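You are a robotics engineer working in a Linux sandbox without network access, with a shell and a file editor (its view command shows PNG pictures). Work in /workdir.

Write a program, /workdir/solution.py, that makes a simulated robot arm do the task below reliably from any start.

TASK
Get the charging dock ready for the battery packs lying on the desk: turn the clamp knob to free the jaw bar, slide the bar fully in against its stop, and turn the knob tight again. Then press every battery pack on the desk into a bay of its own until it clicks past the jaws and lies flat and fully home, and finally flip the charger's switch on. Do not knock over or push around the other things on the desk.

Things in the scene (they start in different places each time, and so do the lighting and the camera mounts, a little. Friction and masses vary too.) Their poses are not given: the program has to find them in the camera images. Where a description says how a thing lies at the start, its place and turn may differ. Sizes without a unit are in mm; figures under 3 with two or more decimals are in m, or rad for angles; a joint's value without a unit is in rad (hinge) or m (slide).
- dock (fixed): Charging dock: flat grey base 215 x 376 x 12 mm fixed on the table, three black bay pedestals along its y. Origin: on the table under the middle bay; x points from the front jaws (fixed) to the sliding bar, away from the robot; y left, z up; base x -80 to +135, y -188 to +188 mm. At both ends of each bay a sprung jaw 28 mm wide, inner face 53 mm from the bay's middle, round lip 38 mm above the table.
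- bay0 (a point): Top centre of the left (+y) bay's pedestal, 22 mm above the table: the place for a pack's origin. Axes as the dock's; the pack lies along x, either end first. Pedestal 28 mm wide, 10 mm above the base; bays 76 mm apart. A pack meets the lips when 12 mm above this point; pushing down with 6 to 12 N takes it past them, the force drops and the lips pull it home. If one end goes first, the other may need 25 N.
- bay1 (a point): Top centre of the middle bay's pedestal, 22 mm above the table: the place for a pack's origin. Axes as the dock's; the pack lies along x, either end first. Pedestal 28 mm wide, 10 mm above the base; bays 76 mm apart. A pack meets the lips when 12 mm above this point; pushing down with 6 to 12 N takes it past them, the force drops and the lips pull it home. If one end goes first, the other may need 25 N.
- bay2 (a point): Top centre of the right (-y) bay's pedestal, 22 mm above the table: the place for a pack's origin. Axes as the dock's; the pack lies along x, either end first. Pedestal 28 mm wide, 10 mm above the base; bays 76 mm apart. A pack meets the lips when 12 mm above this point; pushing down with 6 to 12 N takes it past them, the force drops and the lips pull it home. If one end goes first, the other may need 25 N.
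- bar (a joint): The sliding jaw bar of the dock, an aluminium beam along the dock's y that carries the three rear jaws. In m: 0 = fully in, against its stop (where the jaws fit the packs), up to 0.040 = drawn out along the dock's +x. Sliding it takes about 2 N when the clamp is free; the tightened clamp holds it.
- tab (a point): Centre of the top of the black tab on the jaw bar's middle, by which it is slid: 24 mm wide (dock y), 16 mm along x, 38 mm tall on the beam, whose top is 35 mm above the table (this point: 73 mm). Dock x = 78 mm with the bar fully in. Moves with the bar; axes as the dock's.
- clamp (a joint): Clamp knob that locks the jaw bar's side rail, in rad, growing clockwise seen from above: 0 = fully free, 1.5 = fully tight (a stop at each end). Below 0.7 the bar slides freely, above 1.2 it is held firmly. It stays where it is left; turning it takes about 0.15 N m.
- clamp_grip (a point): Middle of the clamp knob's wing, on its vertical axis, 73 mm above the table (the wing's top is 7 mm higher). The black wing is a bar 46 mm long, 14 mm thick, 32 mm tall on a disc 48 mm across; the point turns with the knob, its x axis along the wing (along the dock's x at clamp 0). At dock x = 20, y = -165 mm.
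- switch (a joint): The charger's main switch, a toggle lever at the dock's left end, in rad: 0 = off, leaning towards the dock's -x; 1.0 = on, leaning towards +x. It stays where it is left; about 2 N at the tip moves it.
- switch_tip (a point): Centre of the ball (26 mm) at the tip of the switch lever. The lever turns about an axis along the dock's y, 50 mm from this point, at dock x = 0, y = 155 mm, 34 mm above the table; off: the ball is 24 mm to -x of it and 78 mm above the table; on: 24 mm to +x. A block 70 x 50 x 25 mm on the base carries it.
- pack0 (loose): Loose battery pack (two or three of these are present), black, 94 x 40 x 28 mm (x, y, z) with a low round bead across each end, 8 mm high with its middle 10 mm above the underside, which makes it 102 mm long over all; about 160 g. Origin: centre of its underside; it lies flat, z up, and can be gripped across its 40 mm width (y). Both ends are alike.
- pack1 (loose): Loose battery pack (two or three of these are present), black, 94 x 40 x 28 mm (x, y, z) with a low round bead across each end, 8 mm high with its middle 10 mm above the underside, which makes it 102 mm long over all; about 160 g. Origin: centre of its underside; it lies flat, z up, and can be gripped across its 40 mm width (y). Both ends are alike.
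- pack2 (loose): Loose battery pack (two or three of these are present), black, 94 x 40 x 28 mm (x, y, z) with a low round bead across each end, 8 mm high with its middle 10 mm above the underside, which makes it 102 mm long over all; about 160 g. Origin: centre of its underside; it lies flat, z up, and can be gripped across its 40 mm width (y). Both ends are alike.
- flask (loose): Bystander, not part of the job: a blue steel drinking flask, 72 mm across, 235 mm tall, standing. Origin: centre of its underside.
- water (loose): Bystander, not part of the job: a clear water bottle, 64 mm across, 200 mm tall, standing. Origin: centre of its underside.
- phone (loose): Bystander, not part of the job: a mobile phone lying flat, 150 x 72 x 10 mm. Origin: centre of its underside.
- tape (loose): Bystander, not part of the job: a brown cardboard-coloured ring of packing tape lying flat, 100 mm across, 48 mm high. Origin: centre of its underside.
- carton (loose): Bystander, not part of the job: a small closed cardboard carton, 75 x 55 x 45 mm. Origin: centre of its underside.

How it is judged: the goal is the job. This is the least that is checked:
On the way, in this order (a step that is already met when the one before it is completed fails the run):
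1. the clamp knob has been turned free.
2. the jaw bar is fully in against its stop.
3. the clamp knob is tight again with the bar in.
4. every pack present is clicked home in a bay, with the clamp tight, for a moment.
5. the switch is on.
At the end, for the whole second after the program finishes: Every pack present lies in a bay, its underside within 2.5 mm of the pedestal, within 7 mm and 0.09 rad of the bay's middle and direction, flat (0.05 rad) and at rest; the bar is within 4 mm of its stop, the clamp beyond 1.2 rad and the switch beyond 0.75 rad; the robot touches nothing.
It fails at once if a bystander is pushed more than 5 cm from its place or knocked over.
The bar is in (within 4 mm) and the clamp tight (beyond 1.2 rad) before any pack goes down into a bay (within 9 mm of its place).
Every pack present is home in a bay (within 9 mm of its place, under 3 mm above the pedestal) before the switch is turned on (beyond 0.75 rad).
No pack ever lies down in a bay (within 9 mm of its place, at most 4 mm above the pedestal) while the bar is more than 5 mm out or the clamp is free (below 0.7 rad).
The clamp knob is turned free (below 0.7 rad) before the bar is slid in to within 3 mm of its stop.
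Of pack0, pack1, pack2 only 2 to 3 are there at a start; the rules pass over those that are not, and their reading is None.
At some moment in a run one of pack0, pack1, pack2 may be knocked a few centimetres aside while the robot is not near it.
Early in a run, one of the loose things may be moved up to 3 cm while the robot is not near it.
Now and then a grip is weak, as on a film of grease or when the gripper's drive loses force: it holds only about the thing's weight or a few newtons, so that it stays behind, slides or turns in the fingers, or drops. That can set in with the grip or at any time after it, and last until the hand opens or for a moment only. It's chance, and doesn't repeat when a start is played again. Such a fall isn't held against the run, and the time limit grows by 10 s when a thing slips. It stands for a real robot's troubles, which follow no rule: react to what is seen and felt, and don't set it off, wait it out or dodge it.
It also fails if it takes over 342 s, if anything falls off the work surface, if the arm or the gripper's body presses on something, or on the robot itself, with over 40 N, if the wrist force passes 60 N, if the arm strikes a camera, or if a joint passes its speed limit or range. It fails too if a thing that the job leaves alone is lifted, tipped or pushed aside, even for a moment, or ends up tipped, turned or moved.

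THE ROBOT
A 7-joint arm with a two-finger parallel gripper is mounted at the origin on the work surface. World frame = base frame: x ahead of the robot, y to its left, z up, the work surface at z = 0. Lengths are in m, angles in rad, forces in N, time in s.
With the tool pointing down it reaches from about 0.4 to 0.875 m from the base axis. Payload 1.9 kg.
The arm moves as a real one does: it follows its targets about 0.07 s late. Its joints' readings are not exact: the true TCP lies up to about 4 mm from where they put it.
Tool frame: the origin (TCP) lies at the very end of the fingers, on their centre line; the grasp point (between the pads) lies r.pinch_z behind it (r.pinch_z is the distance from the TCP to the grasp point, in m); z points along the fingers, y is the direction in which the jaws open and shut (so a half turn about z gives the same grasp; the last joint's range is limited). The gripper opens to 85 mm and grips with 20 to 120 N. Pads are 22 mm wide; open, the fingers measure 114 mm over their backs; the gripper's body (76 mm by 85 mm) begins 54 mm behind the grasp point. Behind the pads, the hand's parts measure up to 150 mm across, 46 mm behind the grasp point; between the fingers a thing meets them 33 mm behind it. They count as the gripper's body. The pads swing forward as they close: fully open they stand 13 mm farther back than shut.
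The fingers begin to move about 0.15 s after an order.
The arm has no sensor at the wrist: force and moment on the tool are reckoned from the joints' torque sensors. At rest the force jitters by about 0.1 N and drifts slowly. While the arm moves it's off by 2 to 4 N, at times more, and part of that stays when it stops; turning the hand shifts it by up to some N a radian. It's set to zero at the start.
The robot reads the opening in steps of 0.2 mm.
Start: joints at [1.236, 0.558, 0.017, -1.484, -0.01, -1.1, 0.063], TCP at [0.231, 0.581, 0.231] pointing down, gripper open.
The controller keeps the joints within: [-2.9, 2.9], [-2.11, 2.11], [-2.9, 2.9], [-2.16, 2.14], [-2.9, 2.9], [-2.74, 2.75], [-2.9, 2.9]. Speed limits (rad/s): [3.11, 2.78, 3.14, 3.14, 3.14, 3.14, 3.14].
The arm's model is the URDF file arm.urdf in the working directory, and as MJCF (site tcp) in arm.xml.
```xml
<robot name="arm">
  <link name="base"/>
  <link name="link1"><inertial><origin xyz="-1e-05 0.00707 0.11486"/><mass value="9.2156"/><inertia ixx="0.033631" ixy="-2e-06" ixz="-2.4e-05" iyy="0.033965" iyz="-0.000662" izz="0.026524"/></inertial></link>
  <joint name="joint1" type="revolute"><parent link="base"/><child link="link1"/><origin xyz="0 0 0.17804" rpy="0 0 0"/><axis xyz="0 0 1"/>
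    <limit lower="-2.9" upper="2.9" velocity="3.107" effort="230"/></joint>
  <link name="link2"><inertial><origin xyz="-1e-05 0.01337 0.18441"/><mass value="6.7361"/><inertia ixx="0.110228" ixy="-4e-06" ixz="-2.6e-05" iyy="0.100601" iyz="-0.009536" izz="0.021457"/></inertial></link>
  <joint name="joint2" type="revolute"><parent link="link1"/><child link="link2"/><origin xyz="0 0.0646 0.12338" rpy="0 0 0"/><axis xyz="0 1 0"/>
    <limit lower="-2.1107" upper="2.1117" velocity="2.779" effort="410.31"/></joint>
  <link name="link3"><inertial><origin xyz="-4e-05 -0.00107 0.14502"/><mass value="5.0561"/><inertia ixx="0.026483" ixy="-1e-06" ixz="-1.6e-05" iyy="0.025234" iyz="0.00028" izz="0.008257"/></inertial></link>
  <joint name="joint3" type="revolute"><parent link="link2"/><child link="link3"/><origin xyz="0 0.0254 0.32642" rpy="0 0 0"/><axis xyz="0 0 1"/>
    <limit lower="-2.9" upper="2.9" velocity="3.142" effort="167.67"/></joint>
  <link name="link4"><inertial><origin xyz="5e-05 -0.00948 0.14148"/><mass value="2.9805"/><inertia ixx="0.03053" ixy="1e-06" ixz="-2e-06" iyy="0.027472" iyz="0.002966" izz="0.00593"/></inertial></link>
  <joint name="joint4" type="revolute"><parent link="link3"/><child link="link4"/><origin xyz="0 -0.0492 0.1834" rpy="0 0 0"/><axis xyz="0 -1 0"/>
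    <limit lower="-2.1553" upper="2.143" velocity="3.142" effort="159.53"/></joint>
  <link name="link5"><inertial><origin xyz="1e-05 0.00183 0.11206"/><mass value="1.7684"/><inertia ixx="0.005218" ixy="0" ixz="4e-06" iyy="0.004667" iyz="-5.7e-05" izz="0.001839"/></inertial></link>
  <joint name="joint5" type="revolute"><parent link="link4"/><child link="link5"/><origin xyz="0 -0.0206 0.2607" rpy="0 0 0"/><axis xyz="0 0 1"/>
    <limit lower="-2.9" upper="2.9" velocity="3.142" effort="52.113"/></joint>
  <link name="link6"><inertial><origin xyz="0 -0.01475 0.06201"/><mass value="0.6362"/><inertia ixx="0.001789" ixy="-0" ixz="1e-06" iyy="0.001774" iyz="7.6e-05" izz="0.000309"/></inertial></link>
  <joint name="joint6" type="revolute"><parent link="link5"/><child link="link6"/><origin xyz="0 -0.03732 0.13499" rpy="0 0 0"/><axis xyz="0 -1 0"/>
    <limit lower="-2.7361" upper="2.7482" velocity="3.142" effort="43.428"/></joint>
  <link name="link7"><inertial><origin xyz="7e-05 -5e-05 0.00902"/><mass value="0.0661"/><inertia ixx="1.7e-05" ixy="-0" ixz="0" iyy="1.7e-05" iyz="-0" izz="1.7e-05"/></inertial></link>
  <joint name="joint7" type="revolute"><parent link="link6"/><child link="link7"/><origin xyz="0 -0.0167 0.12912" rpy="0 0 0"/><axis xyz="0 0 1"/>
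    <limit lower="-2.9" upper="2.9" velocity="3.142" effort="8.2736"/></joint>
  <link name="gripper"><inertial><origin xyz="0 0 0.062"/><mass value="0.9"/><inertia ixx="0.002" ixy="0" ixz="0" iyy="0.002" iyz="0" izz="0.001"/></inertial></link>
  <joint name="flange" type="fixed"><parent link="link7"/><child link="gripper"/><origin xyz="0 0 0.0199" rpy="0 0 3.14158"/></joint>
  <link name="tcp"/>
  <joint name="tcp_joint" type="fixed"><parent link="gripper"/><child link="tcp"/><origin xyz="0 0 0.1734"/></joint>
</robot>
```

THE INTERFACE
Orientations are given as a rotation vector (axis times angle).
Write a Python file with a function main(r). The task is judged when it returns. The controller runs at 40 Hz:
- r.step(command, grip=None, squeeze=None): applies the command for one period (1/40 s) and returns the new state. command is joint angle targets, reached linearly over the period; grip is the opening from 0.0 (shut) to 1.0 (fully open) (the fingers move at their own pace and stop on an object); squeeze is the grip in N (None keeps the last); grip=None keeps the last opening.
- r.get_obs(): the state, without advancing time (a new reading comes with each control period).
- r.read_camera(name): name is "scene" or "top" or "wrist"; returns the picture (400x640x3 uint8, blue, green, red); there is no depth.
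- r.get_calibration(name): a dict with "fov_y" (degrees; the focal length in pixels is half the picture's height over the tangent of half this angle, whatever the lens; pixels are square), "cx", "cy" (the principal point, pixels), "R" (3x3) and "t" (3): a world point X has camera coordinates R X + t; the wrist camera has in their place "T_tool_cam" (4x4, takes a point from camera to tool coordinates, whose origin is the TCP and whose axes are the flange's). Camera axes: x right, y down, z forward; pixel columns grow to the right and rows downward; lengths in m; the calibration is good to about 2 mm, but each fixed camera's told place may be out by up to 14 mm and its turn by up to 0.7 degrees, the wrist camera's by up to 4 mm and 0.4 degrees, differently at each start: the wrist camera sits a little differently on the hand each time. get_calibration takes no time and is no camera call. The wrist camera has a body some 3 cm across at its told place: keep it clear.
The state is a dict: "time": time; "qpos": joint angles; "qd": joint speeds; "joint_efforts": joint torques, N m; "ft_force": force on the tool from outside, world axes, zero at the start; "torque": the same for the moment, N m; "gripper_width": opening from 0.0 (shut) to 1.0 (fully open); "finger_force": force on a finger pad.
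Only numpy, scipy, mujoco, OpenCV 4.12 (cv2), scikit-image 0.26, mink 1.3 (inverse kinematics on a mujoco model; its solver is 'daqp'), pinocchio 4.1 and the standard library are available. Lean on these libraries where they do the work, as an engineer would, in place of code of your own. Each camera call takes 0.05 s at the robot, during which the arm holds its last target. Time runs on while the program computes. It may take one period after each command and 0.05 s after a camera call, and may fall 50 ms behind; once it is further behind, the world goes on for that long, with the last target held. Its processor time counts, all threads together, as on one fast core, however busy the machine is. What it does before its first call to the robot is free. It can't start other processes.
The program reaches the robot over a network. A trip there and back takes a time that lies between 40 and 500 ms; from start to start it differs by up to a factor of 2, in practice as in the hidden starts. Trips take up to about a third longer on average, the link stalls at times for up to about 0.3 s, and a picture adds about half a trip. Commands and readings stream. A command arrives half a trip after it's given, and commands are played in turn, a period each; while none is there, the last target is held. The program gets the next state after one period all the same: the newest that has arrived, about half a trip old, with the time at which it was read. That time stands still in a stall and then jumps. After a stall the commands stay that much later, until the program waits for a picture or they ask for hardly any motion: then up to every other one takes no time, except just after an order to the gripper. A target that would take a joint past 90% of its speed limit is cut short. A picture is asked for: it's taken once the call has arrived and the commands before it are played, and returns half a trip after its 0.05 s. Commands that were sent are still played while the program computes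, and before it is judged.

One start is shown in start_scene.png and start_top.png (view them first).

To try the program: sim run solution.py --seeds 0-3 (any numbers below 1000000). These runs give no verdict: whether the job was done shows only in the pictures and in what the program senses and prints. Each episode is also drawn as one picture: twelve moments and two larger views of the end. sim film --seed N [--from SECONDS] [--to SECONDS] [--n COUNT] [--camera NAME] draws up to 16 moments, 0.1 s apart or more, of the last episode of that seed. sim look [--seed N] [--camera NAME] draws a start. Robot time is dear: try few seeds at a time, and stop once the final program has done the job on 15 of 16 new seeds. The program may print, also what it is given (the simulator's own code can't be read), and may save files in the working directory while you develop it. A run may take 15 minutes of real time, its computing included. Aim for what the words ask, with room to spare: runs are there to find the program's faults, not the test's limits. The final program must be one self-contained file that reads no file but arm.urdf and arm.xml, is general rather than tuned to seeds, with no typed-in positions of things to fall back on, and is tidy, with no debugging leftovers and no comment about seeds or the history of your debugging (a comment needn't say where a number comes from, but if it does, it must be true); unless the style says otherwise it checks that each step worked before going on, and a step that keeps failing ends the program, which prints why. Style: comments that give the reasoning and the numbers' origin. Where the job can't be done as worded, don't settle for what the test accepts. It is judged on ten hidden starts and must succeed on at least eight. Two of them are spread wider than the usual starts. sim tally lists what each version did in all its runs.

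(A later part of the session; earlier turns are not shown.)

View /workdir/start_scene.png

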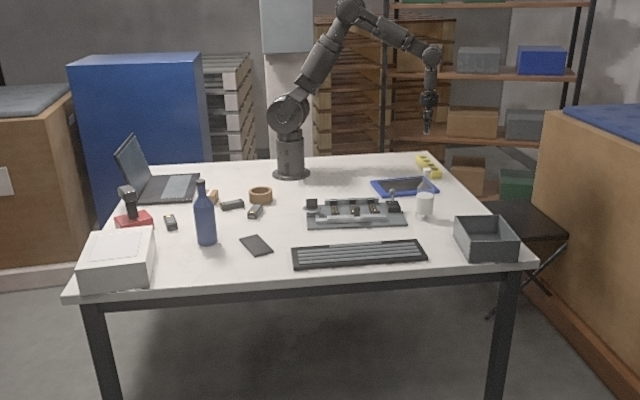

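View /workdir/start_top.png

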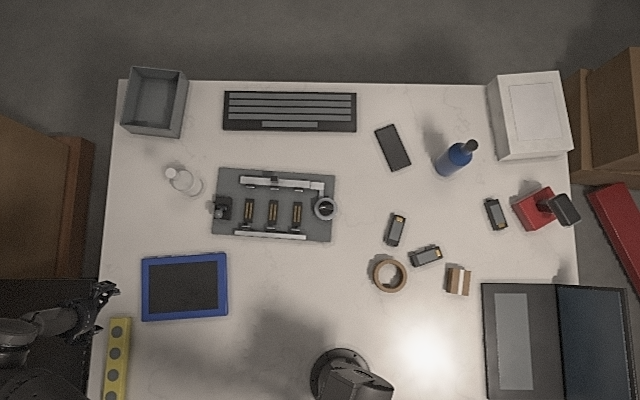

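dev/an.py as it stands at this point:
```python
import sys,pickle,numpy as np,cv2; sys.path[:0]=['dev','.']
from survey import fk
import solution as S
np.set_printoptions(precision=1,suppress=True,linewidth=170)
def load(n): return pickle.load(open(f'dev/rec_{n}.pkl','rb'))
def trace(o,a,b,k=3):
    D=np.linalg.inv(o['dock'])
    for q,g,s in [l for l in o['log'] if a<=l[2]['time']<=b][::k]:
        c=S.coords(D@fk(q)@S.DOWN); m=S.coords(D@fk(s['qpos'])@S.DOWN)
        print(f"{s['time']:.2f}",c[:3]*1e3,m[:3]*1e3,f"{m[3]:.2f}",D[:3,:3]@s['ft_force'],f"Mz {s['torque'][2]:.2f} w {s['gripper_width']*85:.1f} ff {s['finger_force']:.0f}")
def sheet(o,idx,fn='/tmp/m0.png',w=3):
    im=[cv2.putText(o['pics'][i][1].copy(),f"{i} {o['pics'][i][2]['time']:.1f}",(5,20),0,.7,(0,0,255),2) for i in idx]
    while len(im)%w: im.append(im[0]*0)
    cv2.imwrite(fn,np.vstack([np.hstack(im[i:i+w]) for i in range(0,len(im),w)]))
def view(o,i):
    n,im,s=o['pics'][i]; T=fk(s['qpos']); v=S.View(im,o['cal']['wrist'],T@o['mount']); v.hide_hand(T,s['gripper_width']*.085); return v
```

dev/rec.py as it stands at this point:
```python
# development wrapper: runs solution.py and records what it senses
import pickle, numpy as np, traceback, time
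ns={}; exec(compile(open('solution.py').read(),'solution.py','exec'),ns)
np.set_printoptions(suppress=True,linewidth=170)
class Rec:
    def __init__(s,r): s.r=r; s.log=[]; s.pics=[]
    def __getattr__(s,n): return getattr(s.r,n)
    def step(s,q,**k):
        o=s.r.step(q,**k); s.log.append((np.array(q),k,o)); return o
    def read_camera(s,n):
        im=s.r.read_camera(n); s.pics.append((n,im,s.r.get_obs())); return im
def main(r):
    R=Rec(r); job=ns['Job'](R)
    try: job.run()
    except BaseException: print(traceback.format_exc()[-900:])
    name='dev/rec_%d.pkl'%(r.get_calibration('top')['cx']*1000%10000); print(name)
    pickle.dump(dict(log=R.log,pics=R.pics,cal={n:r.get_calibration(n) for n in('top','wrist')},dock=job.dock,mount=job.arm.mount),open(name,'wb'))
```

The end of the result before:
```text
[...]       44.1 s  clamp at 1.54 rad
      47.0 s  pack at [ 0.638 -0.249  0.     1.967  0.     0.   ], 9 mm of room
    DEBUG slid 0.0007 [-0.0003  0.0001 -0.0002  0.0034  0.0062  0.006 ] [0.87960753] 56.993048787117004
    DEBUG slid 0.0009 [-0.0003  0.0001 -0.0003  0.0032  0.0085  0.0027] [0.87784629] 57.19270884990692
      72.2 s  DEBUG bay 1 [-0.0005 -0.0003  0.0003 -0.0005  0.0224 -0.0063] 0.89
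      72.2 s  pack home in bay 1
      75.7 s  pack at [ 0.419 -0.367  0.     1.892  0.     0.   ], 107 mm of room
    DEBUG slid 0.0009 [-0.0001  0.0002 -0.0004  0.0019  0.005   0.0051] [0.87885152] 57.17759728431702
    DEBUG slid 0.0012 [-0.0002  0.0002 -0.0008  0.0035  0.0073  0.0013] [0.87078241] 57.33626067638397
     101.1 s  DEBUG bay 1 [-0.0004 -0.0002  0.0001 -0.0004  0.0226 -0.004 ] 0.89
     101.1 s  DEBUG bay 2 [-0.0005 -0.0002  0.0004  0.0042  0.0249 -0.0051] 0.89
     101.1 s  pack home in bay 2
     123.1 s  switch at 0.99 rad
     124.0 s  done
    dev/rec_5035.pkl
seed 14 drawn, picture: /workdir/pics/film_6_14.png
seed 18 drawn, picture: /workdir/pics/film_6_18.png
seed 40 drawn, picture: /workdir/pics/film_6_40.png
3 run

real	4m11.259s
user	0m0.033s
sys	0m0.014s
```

```bash
cd /workdir; sed -i "s/r.get_calibration('top')\['cx'\]\*1000%10000/abs(r.get_calibration('top')['t'][0])*1e7%10000/" dev/rec.py; python -c "
import sys; sys.path.insert(0,'dev')
from an import *
o=load(5035); print(S.coords(o['dock'])*1e3)
trace(o,16.8,21.5,5);print();trace(o,26,28.6,2);print();trace(o,58,63,5);print();trace(o,66,73.5,5);print();trace(o,85,89,4)
T=[p[2]['time'] for p in o['pics']]
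sheet(o,[i for i,t in enumerate(T) if 55<t<90]+[len(T)-1],w=3)"
```

View /tmp/m0.png

```text
[ 523.9  207.9    0.  -172.4    0.     0. ]
16.81 [  20.6 -165.1   61.2] [  21.3 -164.8   72.5] -1.36 [ 4.8 -0.3 -0.4] Mz -0.66 w 36.0 ff 0
16.93 [  20.6 -165.1   58.1] [  20.3 -165.1   61.2] -1.36 [ 5.3 -0.7 -0.3] Mz -0.80 w 36.0 ff 0
17.06 [  20.6 -165.1   58. ] [  20.1 -165.1   56.8] -1.36 [ 4.6 -0.8  1.2] Mz -0.69 w 36.0 ff 0
17.18 [  20.6 -165.1   58. ] [  20.3 -165.1   56.8] -1.36 [ 5.1 -0.4  1.8] Mz -0.73 w 36.0 ff 0
17.31 [  20.6 -165.1   58. ] [  20.3 -165.1   56.8] -1.36 [ 4.9 -0.2  1.6] Mz -0.69 w 36.0 ff 0
17.43 [  20.6 -165.1   58. ] [  20.5 -166.1   56.9] -1.36 [ 5.2 -0.9  1.1] Mz -0.80 w 36.0 ff 0
17.55 [  20.6 -165.1   58. ] [  20.5 -166.4   57. ] -1.36 [ 5.  -0.6  0.9] Mz -0.73 w 36.0 ff 0
17.68 [  20.6 -165.1   58. ] [  20.5 -166.4   57. ] -1.36 [ 5.  -0.9  0.9] Mz -0.77 w 36.0 ff 0
17.81 [  20.6 -165.1   58. ] [  20.4 -165.8   57.1] -1.36 [ 5.  -0.5  0.8] Mz -0.74 w 36.0 ff 0
17.93 [  20.6 -165.1   58. ] [  20.6 -165.5   57.7] -1.36 [ 5.  -0.8  0.5] Mz -0.75 w 36.0 ff 0
18.05 [  20.6 -165.1   58. ] [  20.5 -165.    57.9] -1.36 [ 5.1 -0.9  0.2] Mz -0.78 w 36.0 ff 0
18.18 [  20.6 -165.1   58. ] [  20.6 -165.    58. ] -1.36 [ 5.1 -1.1  0.3] Mz -0.79 w 36.0 ff 0
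18.31 [  20.6 -165.1   58. ] [  20.5 -165.    58. ] -1.36 [ 5.1 -1.1  0.3] Mz -0.79 w 36.0 ff 0
18.43 [  20.6 -165.1   58. ] [  20.5 -165.    58. ] -1.36 [ 5.  -1.1  0.3] Mz -0.80 w 20.3 ff 0
18.55 [  20.6 -165.1   58. ] [  20.5 -165.1   58. ] -1.36 [-0.1 -4.2  7.9] Mz -0.77 w 13.5 ff 21
18.68 [  20.6 -165.1   58. ] [  20.5 -165.1   58. ] -1.36 [-0.2 -3.9  8.4] Mz -0.74 w 13.5 ff 21
18.81 [  20.6 -165.1   58. ] [  20.5 -165.1   58. ] -1.36 [-0.3 -3.9  8.2] Mz -0.73 w 13.5 ff 21
18.93 [  20.6 -165.1   58. ] [  20.5 -165.1   58. ] -1.36 [-0.4 -3.8  8.2] Mz -0.74 w 13.5 ff 21
19.06 [  20.6 -165.1   58. ] [  20.5 -165.1   58. ] -1.36 [-0.1 -3.   8.3] Mz -0.81 w 13.5 ff 21
19.18 [  20.6 -165.1   58. ] [  20.4 -165.1   58.1] -1.35 [ 2.6 -2.3 -2.3] Mz -0.80 w 13.5 ff 20
19.31 [  20.7 -165.1   57.9] [  20.3 -165.1   58.1] -1.32 [ 7.3 -2.4 -6.2] Mz -0.90 w 13.5 ff 20
19.43 [  20.7 -165.1   57.7] [  20.3 -165.    58.1] -1.27 [ 9.6 -6.9 -7.2] Mz -0.92 w 13.5 ff 20
19.56 [  20.8 -165.1   57.6] [  20.3 -165.    58.1] -1.21 [ 8.5 -5.5 -3.9] Mz -0.90 w 13.5 ff 20
19.68 [  20.9 -165.1   57.5] [  20.4 -165.    58.1] -1.14 [ 7.8 -4.1 -3.1] Mz -0.82 w 13.5 ff 20
19.80 [  20.9 -165.1   57.4] [  20.4 -165.    58. ] -1.06 [ 7.7 -2.9 -1.1] Mz -0.82 w 13.5 ff 20
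19.93 [  21.  -165.1   57.3] [  20.4 -165.    58.1] -0.97 [ 7.2 -3.6  0.2] Mz -0.86 w 13.5 ff 21
20.06 [  21.1 -165.1   57.3] [  20.4 -165.    58. ] -0.87 [ 5.8 -3.6  1.8] Mz -0.74 w 13.5 ff 21
20.18 [  21.1 -165.1   57.2] [  20.5 -165.    58. ] -0.77 [ 6.3 -3.2  3. ] Mz -0.93 w 13.5 ff 21
20.30 [  21.2 -165.1   57.2] [  20.5 -165.    58. ] -0.67 [ 5.4 -3.5  3.5] Mz -0.84 w 13.5 ff 21
20.43 [  21.2 -165.1   57.1] [  20.5 -164.9   58. ] -0.57 [ 5.9 -1.5  3.8] Mz -0.90 w 13.5 ff 21
20.54 [  21.3 -165.1   57.1] [  20.6 -164.9   58. ] -0.49 [ 3.7 -1.8  5. ] Mz -0.76 w 13.5 ff 21
20.68 [  21.3 -165.1   57.1] [  20.6 -164.9   58. ] -0.39 [ 3.2 -1.6  3.5] Mz -0.62 w 13.5 ff 21
20.81 [  21.4 -165.    57. ] [  20.6 -164.9   58. ] -0.31 [ 4.8 -0.9  4.6] Mz -0.84 w 13.5 ff 21
20.93 [  21.4 -165.    57. ] [  20.6 -164.9   58. ] -0.24 [4.2 0.6 3.3] Mz -0.79 w 13.5 ff 21
21.06 [  21.4 -165.    57. ] [  20.6 -164.9   58. ] -0.18 [ 4.9 -0.1  3.7] Mz -0.79 w 13.5 ff 21
21.18 [  21.5 -164.9   56.9] [  20.6 -164.9   58. ] -0.14 [4.6 1.8 0.4] Mz -0.46 w 13.5 ff 21
21.31 [  21.5 -164.9   56.8] [  20.5 -164.9   58.1] -0.11 [10.   4.5 -9.5] Mz -0.74 w 13.5 ff 20
21.43 [  21.5 -164.9   56.8] [  20.4 -164.9   58.2] -0.10 [ 12.9   2.9 -17.3] Mz -0.60 w 13.5 ff 20

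26.01 [94.9  0.  97.9] [95.7 -0.1 98.1] -0.00 [ 3.2  1.2 -0. ] Mz -0.49 w 44.0 ff 0
26.06 [94.9  0.  97.5] [95.6 -0.2 98.2] -0.00 [2.2 1.5 0.4] Mz -0.48 w 44.0 ff 0
26.11 [94.9  0.  96.6] [95.6 -0.2 98.2] -0.00 [2.2 1.6 0.7] Mz -0.46 w 44.0 ff 0
26.15 [94.9  0.  94.9] [95.6 -0.2 98.2] -0.00 [2.  1.6 0.4] Mz -0.44 w 44.0 ff 0
26.21 [94.9  0.  92.5] [95.6 -0.2 98.2] -0.00 [1.6 1.3 0.6] Mz -0.37 w 44.0 ff 0
26.26 [94.9  0.  89.3] [95.6 -0.2 98.2] -0.00 [1.6 1.5 0.8] Mz -0.37 w 44.0 ff 0
26.30 [94.9  0.  85.6] [95.6 -0.2 98.2] -0.00 [1.7 1.1 1.1] Mz -0.44 w 44.0 ff 0
26.35 [94.9  0.  81.3] [96.7  0.5 97.1] -0.00 [3.2 1.2 0.9] Mz -0.56 w 44.0 ff 0
26.41 [94.9  0.  76.8] [98.2  1.3 94.2] 0.00 [2.4 0.7 0.8] Mz -0.40 w 44.0 ff 0
26.46 [94.9  0.  72.2] [99.2  1.9 90.4] 0.00 [2.7 1.5 0.7] Mz -0.53 w 44.0 ff 0
26.51 [94.9  0.  67.7] [99.6  2.2 85.5] 0.00 [1.9 0.1 0.4] Mz -0.16 w 44.0 ff 0
26.56 [94.9  0.  63.4] [98.7  1.7 79.5] 0.00 [2.  0.9 0.3] Mz -0.38 w 44.0 ff 0
26.61 [94.9  0.  59.7] [97.7  1.1 73.5] 0.00 [ 2.3  0.6 -0.3] Mz -0.42 w 44.0 ff 0
26.66 [94.9  0.  56.5] [96.9  0.6 67.9] 0.00 [1.4 0.6 0.3] Mz -0.29 w 44.0 ff 0
26.70 [94.9  0.  54.1] [96.6  0.  63.8] 0.00 [ 2.3  1.2 -0. ] Mz -0.45 w 44.0 ff 0
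26.76 [94.9  0.  52.4] [96.2 -0.6 59. ] 0.00 [2.2 0.6 1.2] Mz -0.36 w 44.0 ff 0
26.80 [94.9  0.  51.5] [96.1 -0.8 56.3] 0.00 [ 2.6  1.8 -0.2] Mz -0.56 w 44.0 ff 0
26.85 [94.9  0.  51.1] [95.8 -0.9 53.7] 0.00 [2.9 1.9 0.2] Mz -0.57 w 44.0 ff 0
26.91 [94.9 -0.  51. ] [95.3 -0.4 51.7] 0.00 [2.6 1.9 0.1] Mz -0.57 w 44.0 ff 0
26.96 [94.9 -0.  51. ] [95.2 -0.3 50.8] 0.00 [2.5 1.6 0.5] Mz -0.51 w 44.0 ff 0
27.01 [94.9 -0.  51. ] [95.1 -0.1 50.7] 0.00 [2.8 1.2 0.5] Mz -0.51 w 44.0 ff 0
27.06 [94.9 -0.  51. ] [95.1 -0.  50.7] 0.00 [2.7 1.3 0.6] Mz -0.52 w 44.0 ff 0
27.10 [94.9 -0.  51. ] [95.   0.  50.7] 0.00 [2.4 1.3 0.4] Mz -0.47 w 44.0 ff 0
27.16 [94.9 -0.  51. ] [95.   0.  50.6] 0.00 [2.6 1.4 0.2] Mz -0.51 w 44.0 ff 0
27.21 [94.9 -0.  51. ] [94.9  0.  50.6] 0.00 [ 2.4  1.4 -0. ] Mz -0.48 w 44.0 ff 0
27.25 [94.9 -0.  51. ] [94.9 -0.  50.6] 0.00 [ 2.2  1.4 -0.1] Mz -0.44 w 44.0 ff 0
27.30 [94.9 -0.  51. ] [94.8 -0.  50.6] 0.00 [2.4 1.2 0. ] Mz -0.47 w 44.0 ff 0
27.36 [94.9 -0.  51. ] [94.8 -0.  50.6] 0.00 [ 2.3  1.1 -0.2] Mz -0.44 w 42.6 ff 0
27.41 [94.9 -0.  51. ] [94.8 -0.  50.6] 0.00 [ 2.5  1.2 -0.2] Mz -0.46 w 35.7 ff 0
27.46 [94.9 -0.  51. ] [94.8 -0.1 50.6] 0.00 [ 2.7  1.4 -0.3] Mz -0.49 w 28.3 ff 0
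27.50 [94.9 -0.  51. ] [94.8  0.2 50.6] 0.00 [3.1 2.7 2.5] Mz -0.43 w 23.4 ff 22
27.55 [94.9 -0.  51. ] [94.8  0.2 50.6] 0.00 [3.2 0.9 4.4] Mz -0.48 w 23.4 ff 23
27.61 [94.9 -0.  51. ] [94.8  0.2 50.6] 0.00 [2.7 1.9 6.4] Mz -0.48 w 23.4 ff 23
27.65 [94.9 -0.  51. ] [94.8  0.2 50.6] 0.00 [2.8 1.7 6.2] Mz -0.48 w 23.4 ff 23
27.71 [94.9 -0.  51. ] [94.8  0.2 50.6] 0.00 [2.7 1.6 6.3] Mz -0.47 w 23.4 ff 23
27.76 [94.9 -0.  51. ] [94.8  0.2 50.6] 0.00 [2.7 1.5 6.3] Mz -0.47 w 23.4 ff 23
27.81 [94.9  0.  51. ] [94.8  0.2 50.6] 0.00 [2.8 1.5 6.3] Mz -0.47 w 23.4 ff 23
27.85 [94.6  0.  51. ] [94.8  0.2 50.6] 0.00 [2.7 1.5 6.3] Mz -0.47 w 23.4 ff 23
27.91 [93.9  0.  51. ] [94.8  0.2 50.6] 0.00 [2.8 1.6 6.3] Mz -0.48 w 23.4 ff 23
27.96 [92.6  0.  51. ] [94.8  0.2 50.6] 0.00 [2.6 1.6 6.3] Mz -0.48 w 23.4 ff 23
28.00 [90.7  0.  51. ] [94.8  0.2 50.6] 0.00 [2.7 1.6 6.2] Mz -0.47 w 23.4 ff 23
28.04 [88.5  0.  51. ] [94.8  0.2 50.6] 0.00 [ 4.2 -0.1 15.2] Mz -0.43 w 23.4 ff 24
28.10 [87.4  0.  51. ] [94.7  0.2 50.5] 0.00 [ 6.2  1.8 25.4] Mz -0.40 w 23.4 ff 25
28.15 [94.8  0.2 50.5] [93.7  0.2 50.5] 0.00 [ 5.3  3.8 23.6] Mz -0.47 w 23.4 ff 25
28.21 [94.8  0.2 50.5] [91.3  0.2 50.5] 0.00 [ 6.2  2.7 21. ] Mz -0.70 w 23.4 ff 25
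28.26 [94.8  0.2 50.5] [90.1  0.2 50.5] 0.00 [ 0.7  0.9 17.4] Mz -0.63 w 23.4 ff 25
28.30 [94.8  0.2 50.5] [90.4  0.2 50.5] 0.00 [ 0.  -2.1 25. ] Mz -0.63 w 23.4 ff 26
28.36 [94.8  0.2 50.5] [90.9  0.3 50.5] 0.00 [ 1.3 -4.7 26.2] Mz -0.70 w 23.4 ff 26
28.40 [94.8  0.2 50.5] [90.8  0.3 50.4] 0.00 [ 3.6 -4.9  6.5] Mz -0.58 w 23.9 ff 3
28.45 [94.8  0.2 50.5] [90.6  0.4 50.1] 0.00 [3.8 1.6 0.7] Mz -0.53 w 30.5 ff 0
28.51 [94.8  0.2 50.5] [90.4  0.4 49.7] 0.00 [3.1 1.3 0.3] Mz -0.51 w 33.3 ff 0
28.55 [94.8  0.2 50.5] [90.3  0.3 49.4] 0.00 [ 3.1  0.8 -0.8] Mz -0.53 w 33.5 ff 0

58.01 [   9.4 -410.    18.3] [   9.9 -410.    28.2] -1.25 [ 5.6 -0.6  0.7] Mz -0.87 w 60.1 ff 0
58.13 [   9.4 -410.    12.7] [   9.3 -409.9   19.1] -1.25 [ 4.7 -0.3 -0.3] Mz -0.73 w 60.1 ff 0
58.25 [   9.4 -410.    10.3] [   9.1 -409.9   13.1] -1.25 [ 3.9 -1.1 -0. ] Mz -0.68 w 60.1 ff 0
58.38 [   9.4 -410.    10. ] [   9.1 -409.9   10. ] -1.25 [ 4.8 -1.2  0. ] Mz -0.84 w 60.1 ff 0
58.51 [   9.4 -410.    10. ] [   9.3 -409.9    9.7] -1.25 [ 4.6 -1.3  0. ] Mz -0.80 w 60.1 ff 0
58.62 [   9.4 -410.    10. ] [   9.3 -409.9    9.7] -1.25 [ 4.5 -1.2 -0. ] Mz -0.77 w 60.1 ff 0
58.75 [   9.4 -410.    10. ] [   9.3 -410.     9.7] -1.25 [ 4.5 -1.3 -0.1] Mz -0.76 w 59.4 ff 0
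58.88 [   9.4 -410.    10. ] [   9.3 -409.9    9.7] -1.25 [ 4.3 -1.2 -0.1] Mz -0.76 w 42.0 ff 0
59.00 [   9.4 -410.    10. ] [   9.3 -410.     9.8] -1.25 [ 3.1  0.4 11.3] Mz -0.72 w 39.5 ff 21
59.13 [   9.4 -410.    10. ] [   9.3 -410.     9.8] -1.25 [ 3.2  0.2 11.4] Mz -0.75 w 39.5 ff 21
59.26 [   9.4 -410.    10. ] [   9.3 -410.     9.8] -1.25 [ 3.1  0.3 11.5] Mz -0.75 w 39.5 ff 21
59.61 [   9.4 -410.    10.1] [   9.3 -410.     9.8] -1.25 [ 3.2  0.2 11.5] Mz -0.75 w 39.5 ff 21
59.73 [   9.4 -410.    13.2] [   9.3 -410.     9.8] -1.25 [ 3.2  0.2 11.5] Mz -0.78 w 39.5 ff 21
59.86 [   9.4 -410.    15. ] [   9.4 -410.    10. ] -1.25 [ 4.7 -1.4 -1.8] Mz -0.84 w 39.3 ff 20
59.98 [   9.4 -410.    15. ] [   8.7 -409.8   12.3] -1.25 [ 5.3 -0.7 -1.3] Mz -0.85 w 38.5 ff 57
60.11 [   9.4 -410.    18.6] [   8.9 -409.9   13.9] -1.25 [ 5.2 -0.4 -0.7] Mz -0.80 w 38.5 ff 57
60.23 [   9.4 -410.    31. ] [   7.9 -409.7   15.7] -1.25 [ 4.9 -0.9 -1. ] Mz -0.80 w 38.5 ff 57
60.36 [   9.4 -410.    48.9] [   5.7 -409.4   25.6] -1.25 [ 4.1 -1.1 -2.4] Mz -0.69 w 38.5 ff 57
60.48 [   9.4 -410.    64.3] [   3.5 -409.    42.4] -1.25 [ 4.1 -1.  -1.4] Mz -0.76 w 38.5 ff 57
60.61 [   9.4 -410.    71.3] [   5.4 -409.3   62.2] -1.25 [ 4.  -1.2 -1.5] Mz -0.72 w 38.5 ff 57
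60.73 [   9.4 -410.    71.9] [   8.2 -409.8   72.2] -1.25 [ 4.1 -1.  -1.8] Mz -0.66 w 38.5 ff 57
60.86 [   9.4 -410.    71.9] [   8.8 -409.8   73.2] -1.25 [ 4.5 -0.6 -1.5] Mz -0.71 w 38.5 ff 57
60.98 [   9.4 -410.    71.9] [   9.3 -409.9   73.4] -1.25 [ 4.3 -0.6 -1.7] Mz -0.68 w 38.5 ff 57
61.10 [   9.4 -410.    71.9] [   9.6 -410.    73.3] -1.25 [ 4.  -0.8 -0.8] Mz -0.65 w 38.5 ff 57
61.23 [   9.4 -410.    71.9] [   9.4 -409.9   72.4] -1.25 [ 4.2 -0.2 -1.1] Mz -0.65 w 38.5 ff 57
61.36 [   9.4 -410.    71.9] [   9.3 -409.9   72. ] -1.25 [ 4.1 -0.9 -1.4] Mz -0.68 w 38.5 ff 57
61.66 [   9.4 -410.    71.9] [   9.3 -409.9   71.9] -1.25 [ 3.8 -0.6 -1.7] Mz -0.61 w 38.5 ff 57
61.78 [   9.3 -409.8   71.9] [   9.3 -409.9   71.9] -1.25 [ 3.8 -0.6 -1.6] Mz -0.60 w 38.5 ff 57
61.91 [   8.4 -408.6   71.9] [   9.3 -409.9   71.8] -1.25 [ 4.  -0.5 -1.5] Mz -0.62 w 38.5 ff 57
62.02 [   6.2 -405.5   71.9] [   9.3 -409.9   71.9] -1.24 [ 3.9 -0.2 -1.6] Mz -0.60 w 38.5 ff 57
62.16 [   2.2 -400.    71.9] [   9.3 -409.8   71.8] -1.24 [ 4.6 -0.8 -0.8] Mz -0.62 w 38.5 ff 57
62.28 [  -3.7 -391.6   71.9] [   4.  -404.7   70.5] -1.23 [ 4.4 -1.5 -1.5] Mz -0.75 w 38.5 ff 57
62.41 [ -11.5 -379.8   71.9] [  -2.1 -394.9   71.1] -1.20 [ 5.4 -0.7 -1.6] Mz -0.84 w 38.5 ff 57
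62.53 [ -20.9 -364.5   71.9] [  -9.5 -382.8   71.8] -1.17 [ 4.3 -1.1 -1. ] Mz -0.73 w 38.5 ff 57
62.65 [ -31.3 -345.4   71.9] [ -18.2 -368.8   72. ] -1.13 [ 4.4 -1.  -1.8] Mz -0.72 w 38.5 ff 57
62.77 [ -42.3 -322.7   71.8] [ -28.7 -350.5   72. ] -1.08 [ 4.6 -1.7 -1. ] Mz -0.83 w 38.5 ff 57
62.90 [ -52.7 -296.4   71.8] [ -38.  -324.6   72.4] -0.99 [ 4.   0.  -2.1] Mz -0.69 w 38.5 ff 57

66.01 [ 0.7 76.6 60.5] [ 0.4 76.1 71.9] 0.00 [ 2.2  0.8 -0.7] Mz -0.37 w 38.5 ff 57
66.14 [ 0.8 76.8 54.5] [ 5.  80.2 67. ] -0.01 [ 3.   1.5 -0.5] Mz -0.34 w 38.5 ff 57
66.27 [ 0.9 76.8 54.4] [ 2.5 80.2 55.7] -0.02 [ 1.2  0.7 -2.6] Mz -0.28 w 38.5 ff 57
66.36 [ 0.9 76.8 51.3] [ 0.8 79.1 53.8] -0.02 [ 3.7  1.4 -0.6] Mz -0.67 w 38.5 ff 57
66.36 [ 0.8 76.8 49.5] [ 0.8 79.1 53.8] -0.02 [ 3.7  1.4 -0.6] Mz -0.67 w 38.5 ff 57
66.64 [ 0.8 76.8 49.5] [ 0.7 77.5 52.8] -0.02 [ 3.4  1.3 -2.2] Mz -0.62 w 38.5 ff 57
66.77 [ 0.8 76.8 49.5] [ 1.2 77.4 52.4] -0.02 [ 3.8  1.2 -1.8] Mz -0.64 w 38.5 ff 57
66.88 [ 0.8 76.8 49.5] [ 1.1 77.  50.8] -0.02 [ 3.   2.1 -0.9] Mz -0.65 w 38.5 ff 57
67.02 [ 0.8 76.8 49.5] [ 0.9 76.8 50.3] -0.02 [3.1 1.8 0.1] Mz -0.61 w 38.5 ff 57
67.13 [ 0.8 76.8 49.4] [ 0.9 76.7 50.2] -0.02 [3.1 1.8 0. ] Mz -0.60 w 38.5 ff 57
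67.26 [ 0.9 76.8 48.9] [ 0.9 76.8 49.9] -0.02 [ 2.9  2.5 -0.6] Mz -0.66 w 38.5 ff 57
67.39 [ 0.9 76.8 48.4] [ 1.1 76.9 49.3] -0.02 [ 2.3  2.2 -1.5] Mz -0.53 w 38.5 ff 57
67.52 [ 0.9 76.8 47.9] [ 1.2 76.9 48.7] -0.02 [ 2.4  1.5 -1.2] Mz -0.51 w 38.5 ff 57
67.62 [ 0.9 76.8 47.4] [ 1.1 77.  48.2] -0.02 [ 1.6  1.3 -0.3] Mz -0.43 w 38.5 ff 57
67.77 [ 0.9 76.8 47. ] [ 0.4 76.5 47.3] -0.02 [ 2.5  0.9 -1.9] Mz -0.44 w 38.5 ff 57
67.89 [ 0.9 76.8 46.5] [ 0.7 76.4 46.9] -0.02 [ 2.8  1.4 -0.9] Mz -0.56 w 38.5 ff 57
68.02 [ 0.9 76.8 46. ] [ 0.7 76.5 46.4] -0.02 [ 3.1  1.  -0.7] Mz -0.61 w 38.5 ff 57
68.12 [ 0.9 76.8 45.5] [ 0.7 76.7 46. ] -0.02 [ 2.8  0.7 -0.8] Mz -0.55 w 38.5 ff 57
68.17 [ 0.9 76.8 45. ] [ 0.7 76.7 45.9] -0.02 [ 2.9  0.7 -0.7] Mz -0.58 w 38.5 ff 57
68.38 [ 0.9 76.8 45. ] [ 0.8 76.8 45.3] -0.02 [ 2.6  0.3 -1.3] Mz -0.50 w 38.5 ff 57
68.52 [ 0.9 76.8 44.5] [ 0.8 76.8 45.3] -0.02 [ 2.6  0.3 -1.5] Mz -0.53 w 38.5 ff 57
68.64 [ 0.9 76.8 44. ] [ 0.9 77.  45.2] -0.02 [ 1.5 -0.2 -1.3] Mz -0.51 w 38.5 ff 57
68.76 [ 0.9 76.8 43.5] [ 0.9 77.  44.5] -0.02 [ 0.8  0.5 -1.4] Mz -0.47 w 38.5 ff 57
68.89 [ 0.9 76.8 43. ] [ 1.1 76.9 43.9] -0.02 [-0.8  0.9 -0.8] Mz -0.27 w 38.5 ff 57
69.02 [ 0.9 76.8 42.5] [ 1.2 76.5 43.4] -0.02 [1.2 1.7 3.3] Mz -0.41 w 38.5 ff 58
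69.14 [ 0.9 76.8 42. ] [ 1.3 76.5 43.2] -0.02 [1.4 0.9 4.8] Mz -0.41 w 38.5 ff 58
69.26 [ 0.8 76.8 41.5] [ 1.5 76.6 42.9] -0.02 [1.6 0.2 8. ] Mz -0.43 w 38.5 ff 58
69.39 [ 0.9 76.8 41. ] [ 1.6 76.6 42.5] -0.02 [ 1.5 -0.9  9.9] Mz -0.38 w 38.5 ff 58
69.52 [ 0.9 76.8 40.5] [ 1.7 76.7 42.2] -0.02 [ 1.2 -1.2 12.1] Mz -0.42 w 38.5 ff 59
69.63 [ 0.9 76.8 40. ] [ 1.8 76.8 41.9] -0.02 [ 0.3 -1.  13.3] Mz -0.39 w 38.5 ff 59
69.64 [ 0.9 76.8 39.6] [ 1.8 76.8 41.9] -0.02 [ 0.6 -0.8 13.2] Mz -0.44 w 38.5 ff 59
69.88 [ 0.9 76.8 39.3] [ 1.8 76.9 41. ] -0.02 [-1.2  1.1 10.7] Mz -0.36 w 38.5 ff 59
70.02 [ 0.9 76.8 38.8] [ 1.7 76.9 40.6] -0.02 [-0.9  1.2  9.6] Mz -0.47 w 38.5 ff 59
70.14 [ 0.9 76.8 38.3] [ 1.  77.1 39.7] -0.02 [-0.8  1.3  6. ] Mz -0.32 w 38.5 ff 58
70.27 [ 0.9 76.8 37.8] [ 0.7 77.1 38.9] -0.02 [-0.3  1.6  4.5] Mz -0.36 w 38.5 ff 58
70.38 [ 0.9 76.8 37.3] [ 0.5 77.  38.3] -0.02 [0.1 1.6 2.7] Mz -0.41 w 38.5 ff 58
70.51 [ 0.9 76.8 36.8] [ 0.4 76.9 37.6] -0.02 [-0.3  1.7  1.9] Mz -0.38 w 38.5 ff 58
70.64 [ 0.9 76.8 36.3] [ 0.4 76.8 37. ] -0.02 [-0.6  1.   0.4] Mz -0.28 w 38.5 ff 57
70.77 [ 0.9 76.8 35.8] [ 0.6 76.7 36.5] -0.02 [-0.8  2.1 -0.3] Mz -0.39 w 38.5 ff 57
70.89 [ 0.9 76.8 35.3] [ 0.5 76.6 36.1] -0.02 [-1.   1.3 -1.2] Mz -0.38 w 38.5 ff 57
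71.02 [ 0.9 76.8 34.8] [ 0.5 76.6 35.6] -0.02 [-0.2  0.7 -2.5] Mz -0.47 w 38.5 ff 57
71.13 [ 0.9 76.8 34.3] [ 0.5 76.6 35.1] -0.02 [-0.9  0.3 -2.7] Mz -0.38 w 38.5 ff 57
71.27 [ 0.9 76.8 33.8] [ 0.5 76.7 34.6] -0.02 [-1.5  0.9 -3.5] Mz -0.41 w 38.5 ff 57
71.39 [ 0.8 76.8 33.5] [ 0.5 76.7 34.1] -0.02 [-2.5  0.7 -3.9] Mz -0.34 w 38.5 ff 57
71.52 [ 0.8 76.8 33.5] [ 0.3 76.6 33.6] -0.02 [-3.7  0.9 -3.3] Mz -0.30 w 38.5 ff 57
71.64 [ 0.8 76.8 33.5] [ 0.3 76.5 33.3] -0.02 [-4.3  0.8 -3.4] Mz -0.23 w 38.5 ff 57
71.77 [ 0.8 76.8 33.5] [ 0.3 76.5 33.3] -0.02 [-4.2  0.7 -3.3] Mz -0.25 w 38.5 ff 57
71.89 [ 0.9 76.8 33.2] [ 0.3 76.5 33.3] -0.02 [-4.2  0.8 -3.4] Mz -0.26 w 38.5 ff 57
72.01 [ 0.9 76.8 32.9] [ 0.2 76.5 33.3] -0.02 [-4.3  0.8 -3.4] Mz -0.24 w 38.5 ff 57
72.14 [ 0.9 76.8 32.6] [ 0.4 76.6 33.1] -0.02 [-4.2  0.5 -3.3] Mz -0.27 w 38.5 ff 57
72.27 [ 0.9 76.8 32.3] [ 0.5 76.7 32.7] -0.02 [-2.2 -0.1  1. ] Mz -0.28 w 38.5 ff 57
72.39 [ 0.9 76.8 32. ] [ 0.5 76.7 32.5] -0.02 [-2.4 -1.2  2.9] Mz -0.30 w 38.5 ff 58
72.52 [ 0.5 76.7 32.5] [ 0.7 76.7 32.4] -0.02 [-4.4  0.3  6.2] Mz -0.36 w 38.5 ff 58
72.64 [ 0.5 76.7 32.5] [ 0.7 76.7 32.3] -0.02 [-3.9  0.4  6.1] Mz -0.38 w 38.5 ff 58
72.76 [ 0.5 76.7 32.5] [ 1.3 77.  32.4] -0.02 [2.4 1.3 0.8] Mz -0.33 w 45.6 ff 0
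72.89 [ 0.5 76.7 32.6] [ 1.5 76.7 32.4] -0.02 [2.9 1.2 0. ] Mz -0.52 w 50.0 ff 0
73.02 [ 0.6 76.7 39.6] [ 1.6 76.6 32.4] -0.02 [ 2.8  1.2 -0.1] Mz -0.53 w 50.0 ff 0
73.14 [ 0.6 76.7 63.1] [ 0.3 75.3 33.2] -0.02 [ 3.4  1.9 -1.6] Mz -0.62 w 50.0 ff 0
73.27 [ 0.6 76.7 94.5] [-4.3 71.7 49.4] -0.02 [ 2.7  1.1 -1.7] Mz -0.47 w 50.0 ff 0
73.39 [  0.6  76.7 117.9] [-4.4 71.5 82. ] -0.02 [2.4 1.  0.1] Mz -0.43 w 50.0 ff 0

85.01 [ 146.4 -385.4   10. ] [ 146.3 -385.2    9.8] 0.89 [-0.1 -0.2  0.8] Mz 0.03 w 60.1 ff 0
85.12 [ 146.4 -385.4   10. ] [ 146.4 -385.2    9.8] 0.89 [-0.2 -0.   0.7] Mz -0.00 w 60.1 ff 0
85.22 [ 146.4 -385.4   10. ] [ 146.4 -385.2    9.8] 0.89 [-0.1 -0.1  0.7] Mz 0.01 w 60.1 ff 0
85.31 [ 146.4 -385.4   10. ] [ 146.4 -385.3    9.8] 0.89 [-0.2  0.   0.8] Mz -0.02 w 60.1 ff 0
85.41 [ 146.4 -385.4   10. ] [ 146.4 -385.3    9.8] 0.89 [-0.2  0.1  0.7] Mz -0.01 w 49.4 ff 0
85.41 [ 146.4 -385.4   10. ] [ 146.4 -385.3    9.8] 0.89 [-0.2  0.1  0.7] Mz -0.01 w 49.4 ff 0
85.62 [ 146.4 -385.4   10. ] [ 146.5 -385.3    9.9] 0.89 [-2.4 -0.2 10.9] Mz 0.02 w 39.3 ff 22
85.71 [ 146.4 -385.4   10. ] [ 146.5 -385.3    9.9] 0.89 [-2.4 -0.2 11.1] Mz 0.03 w 39.3 ff 22
85.81 [ 146.4 -385.4   10. ] [ 146.5 -385.3    9.9] 0.89 [-2.4 -0.1 11.2] Mz 0.02 w 39.3 ff 22
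85.92 [ 146.4 -385.4   10. ] [ 146.5 -385.3    9.9] 0.89 [-2.3 -0.1 11.2] Mz 0.03 w 39.3 ff 22
86.28 [ 146.4 -385.4   10. ] [ 146.5 -385.2    9.8] 0.89 [ 0.3 -0.6 -0.9] Mz 0.11 w 39.5 ff 13
86.38 [ 146.4 -385.4   11. ] [ 146.5 -385.3    9.8] 0.89 [ 0.2 -0.4 -0.7] Mz 0.10 w 39.6 ff 11
86.48 [ 146.4 -385.4   13.9] [ 146.5 -385.2    9.8] 0.89 [ 0.3 -0.5 -0.5] Mz 0.09 w 39.6 ff 11
86.58 [ 146.4 -385.4   15. ] [ 146.5 -385.2    9.8] 0.89 [ 0.3 -0.3 -0.9] Mz 0.06 w 39.6 ff 11
86.68 [ 146.4 -385.4   15. ] [ 145.9 -385.7   11.7] 0.89 [ 1.3  0.4 -1. ] Mz -0.08 w 39.6 ff 10
86.78 [ 146.4 -385.4   15.5] [ 145.9 -385.9   13.6] 0.89 [-0.6  0.8 -1.8] Mz -0.10 w 38.5 ff 51
86.88 [ 146.4 -385.4   18.3] [ 146.2 -385.9   14.1] 0.89 [ 1.2  0.4 -2. ] Mz -0.11 w 38.5 ff 51
86.97 [ 146.4 -385.4   24.8] [ 145.5 -385.9   15. ] 0.89 [ 0.9  0.7 -2.5] Mz -0.11 w 38.5 ff 51
87.08 [ 146.4 -385.4   34.9] [ 144.7 -385.8   19. ] 0.89 [ 0.8  0.7 -2.8] Mz -0.13 w 38.5 ff 51
87.18 [ 146.4 -385.4   47.9] [ 143.5 -385.7   27.8] 0.89 [ 0.4  0.6 -2.1] Mz -0.08 w 38.5 ff 51
87.28 [ 146.4 -385.4   62.5] [ 141.7 -385.3   39.3] 0.89 [ 0.4 -0.3 -1.2] Mz 0.05 w 38.5 ff 51
87.38 [ 146.4 -385.4   77. ] [ 142.4 -385.2   54.2] 0.89 [ 0.1  0.6 -2. ] Mz -0.08 w 38.5 ff 51
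87.48 [ 146.4 -385.4   90. ] [ 144.5 -385.4   70.3] 0.89 [ 0.1  0.3 -1.2] Mz -0.04 w 38.5 ff 51
87.58 [ 146.4 -385.4  100.1] [ 145.6 -385.5   85. ] 0.89 [ 0.7 -0.1 -1.2] Mz 0.02 w 38.5 ff 51
87.68 [ 146.4 -385.4  106.6] [ 146.1 -385.5   96.8] 0.89 [ 0.8  0.  -1.2] Mz 0.02 w 38.5 ff 51
87.78 [ 146.4 -385.4  109.5] [ 146.3 -385.5  104.5] 0.89 [ 0.5  0.4 -2. ] Mz -0.07 w 38.5 ff 51
87.88 [ 146.4 -385.4  110. ] [ 146.4 -385.6  109.2] 0.89 [ 1.6  0.5 -1.4] Mz -0.08 w 38.5 ff 51
87.98 [ 146.4 -385.4  110. ] [ 146.2 -385.5  110.1] 0.89 [ 1.4  0.6 -2.3] Mz -0.11 w 38.5 ff 51
88.26 [ 146.4 -385.4  110. ] [ 146.2 -385.5  110.1] 0.89 [ 1.1  0.5 -2.3] Mz -0.08 w 38.5 ff 51
88.36 [ 146.4 -385.4  109.9] [ 146.2 -385.5  110.1] 0.89 [ 1.2  0.4 -2.2] Mz -0.09 w 38.5 ff 51
88.45 [ 146.4 -385.4  109.2] [ 146.2 -385.5  110.1] 0.89 [ 1.   0.4 -2.3] Mz -0.07 w 38.5 ff 51
88.54 [ 146.4 -385.4  107. ] [ 146.2 -385.5  110.1] 0.89 [ 1.1  0.4 -2.2] Mz -0.07 w 38.5 ff 51
88.66 [ 146.4 -385.4  102.6] [ 146.2 -385.5  110.1] 0.89 [ 1.1  0.3 -2.1] Mz -0.08 w 38.5 ff 51
88.76 [ 146.4 -385.4   96. ] [ 147.8 -385.7  109. ] 0.89 [ 0.7 -0.2 -0.6] Mz 0.03 w 38.5 ff 51
88.86 [ 146.4 -385.4   87.5] [ 150.1 -385.9  104. ] 0.89 [-0.   0.7 -0.6] Mz -0.12 w 38.5 ff 51
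88.96 [ 146.4 -385.4   77.4] [ 151.3 -386.    95.5] 0.89 [ 0.6  0.6 -1.5] Mz -0.11 w 38.5 ff 51
```

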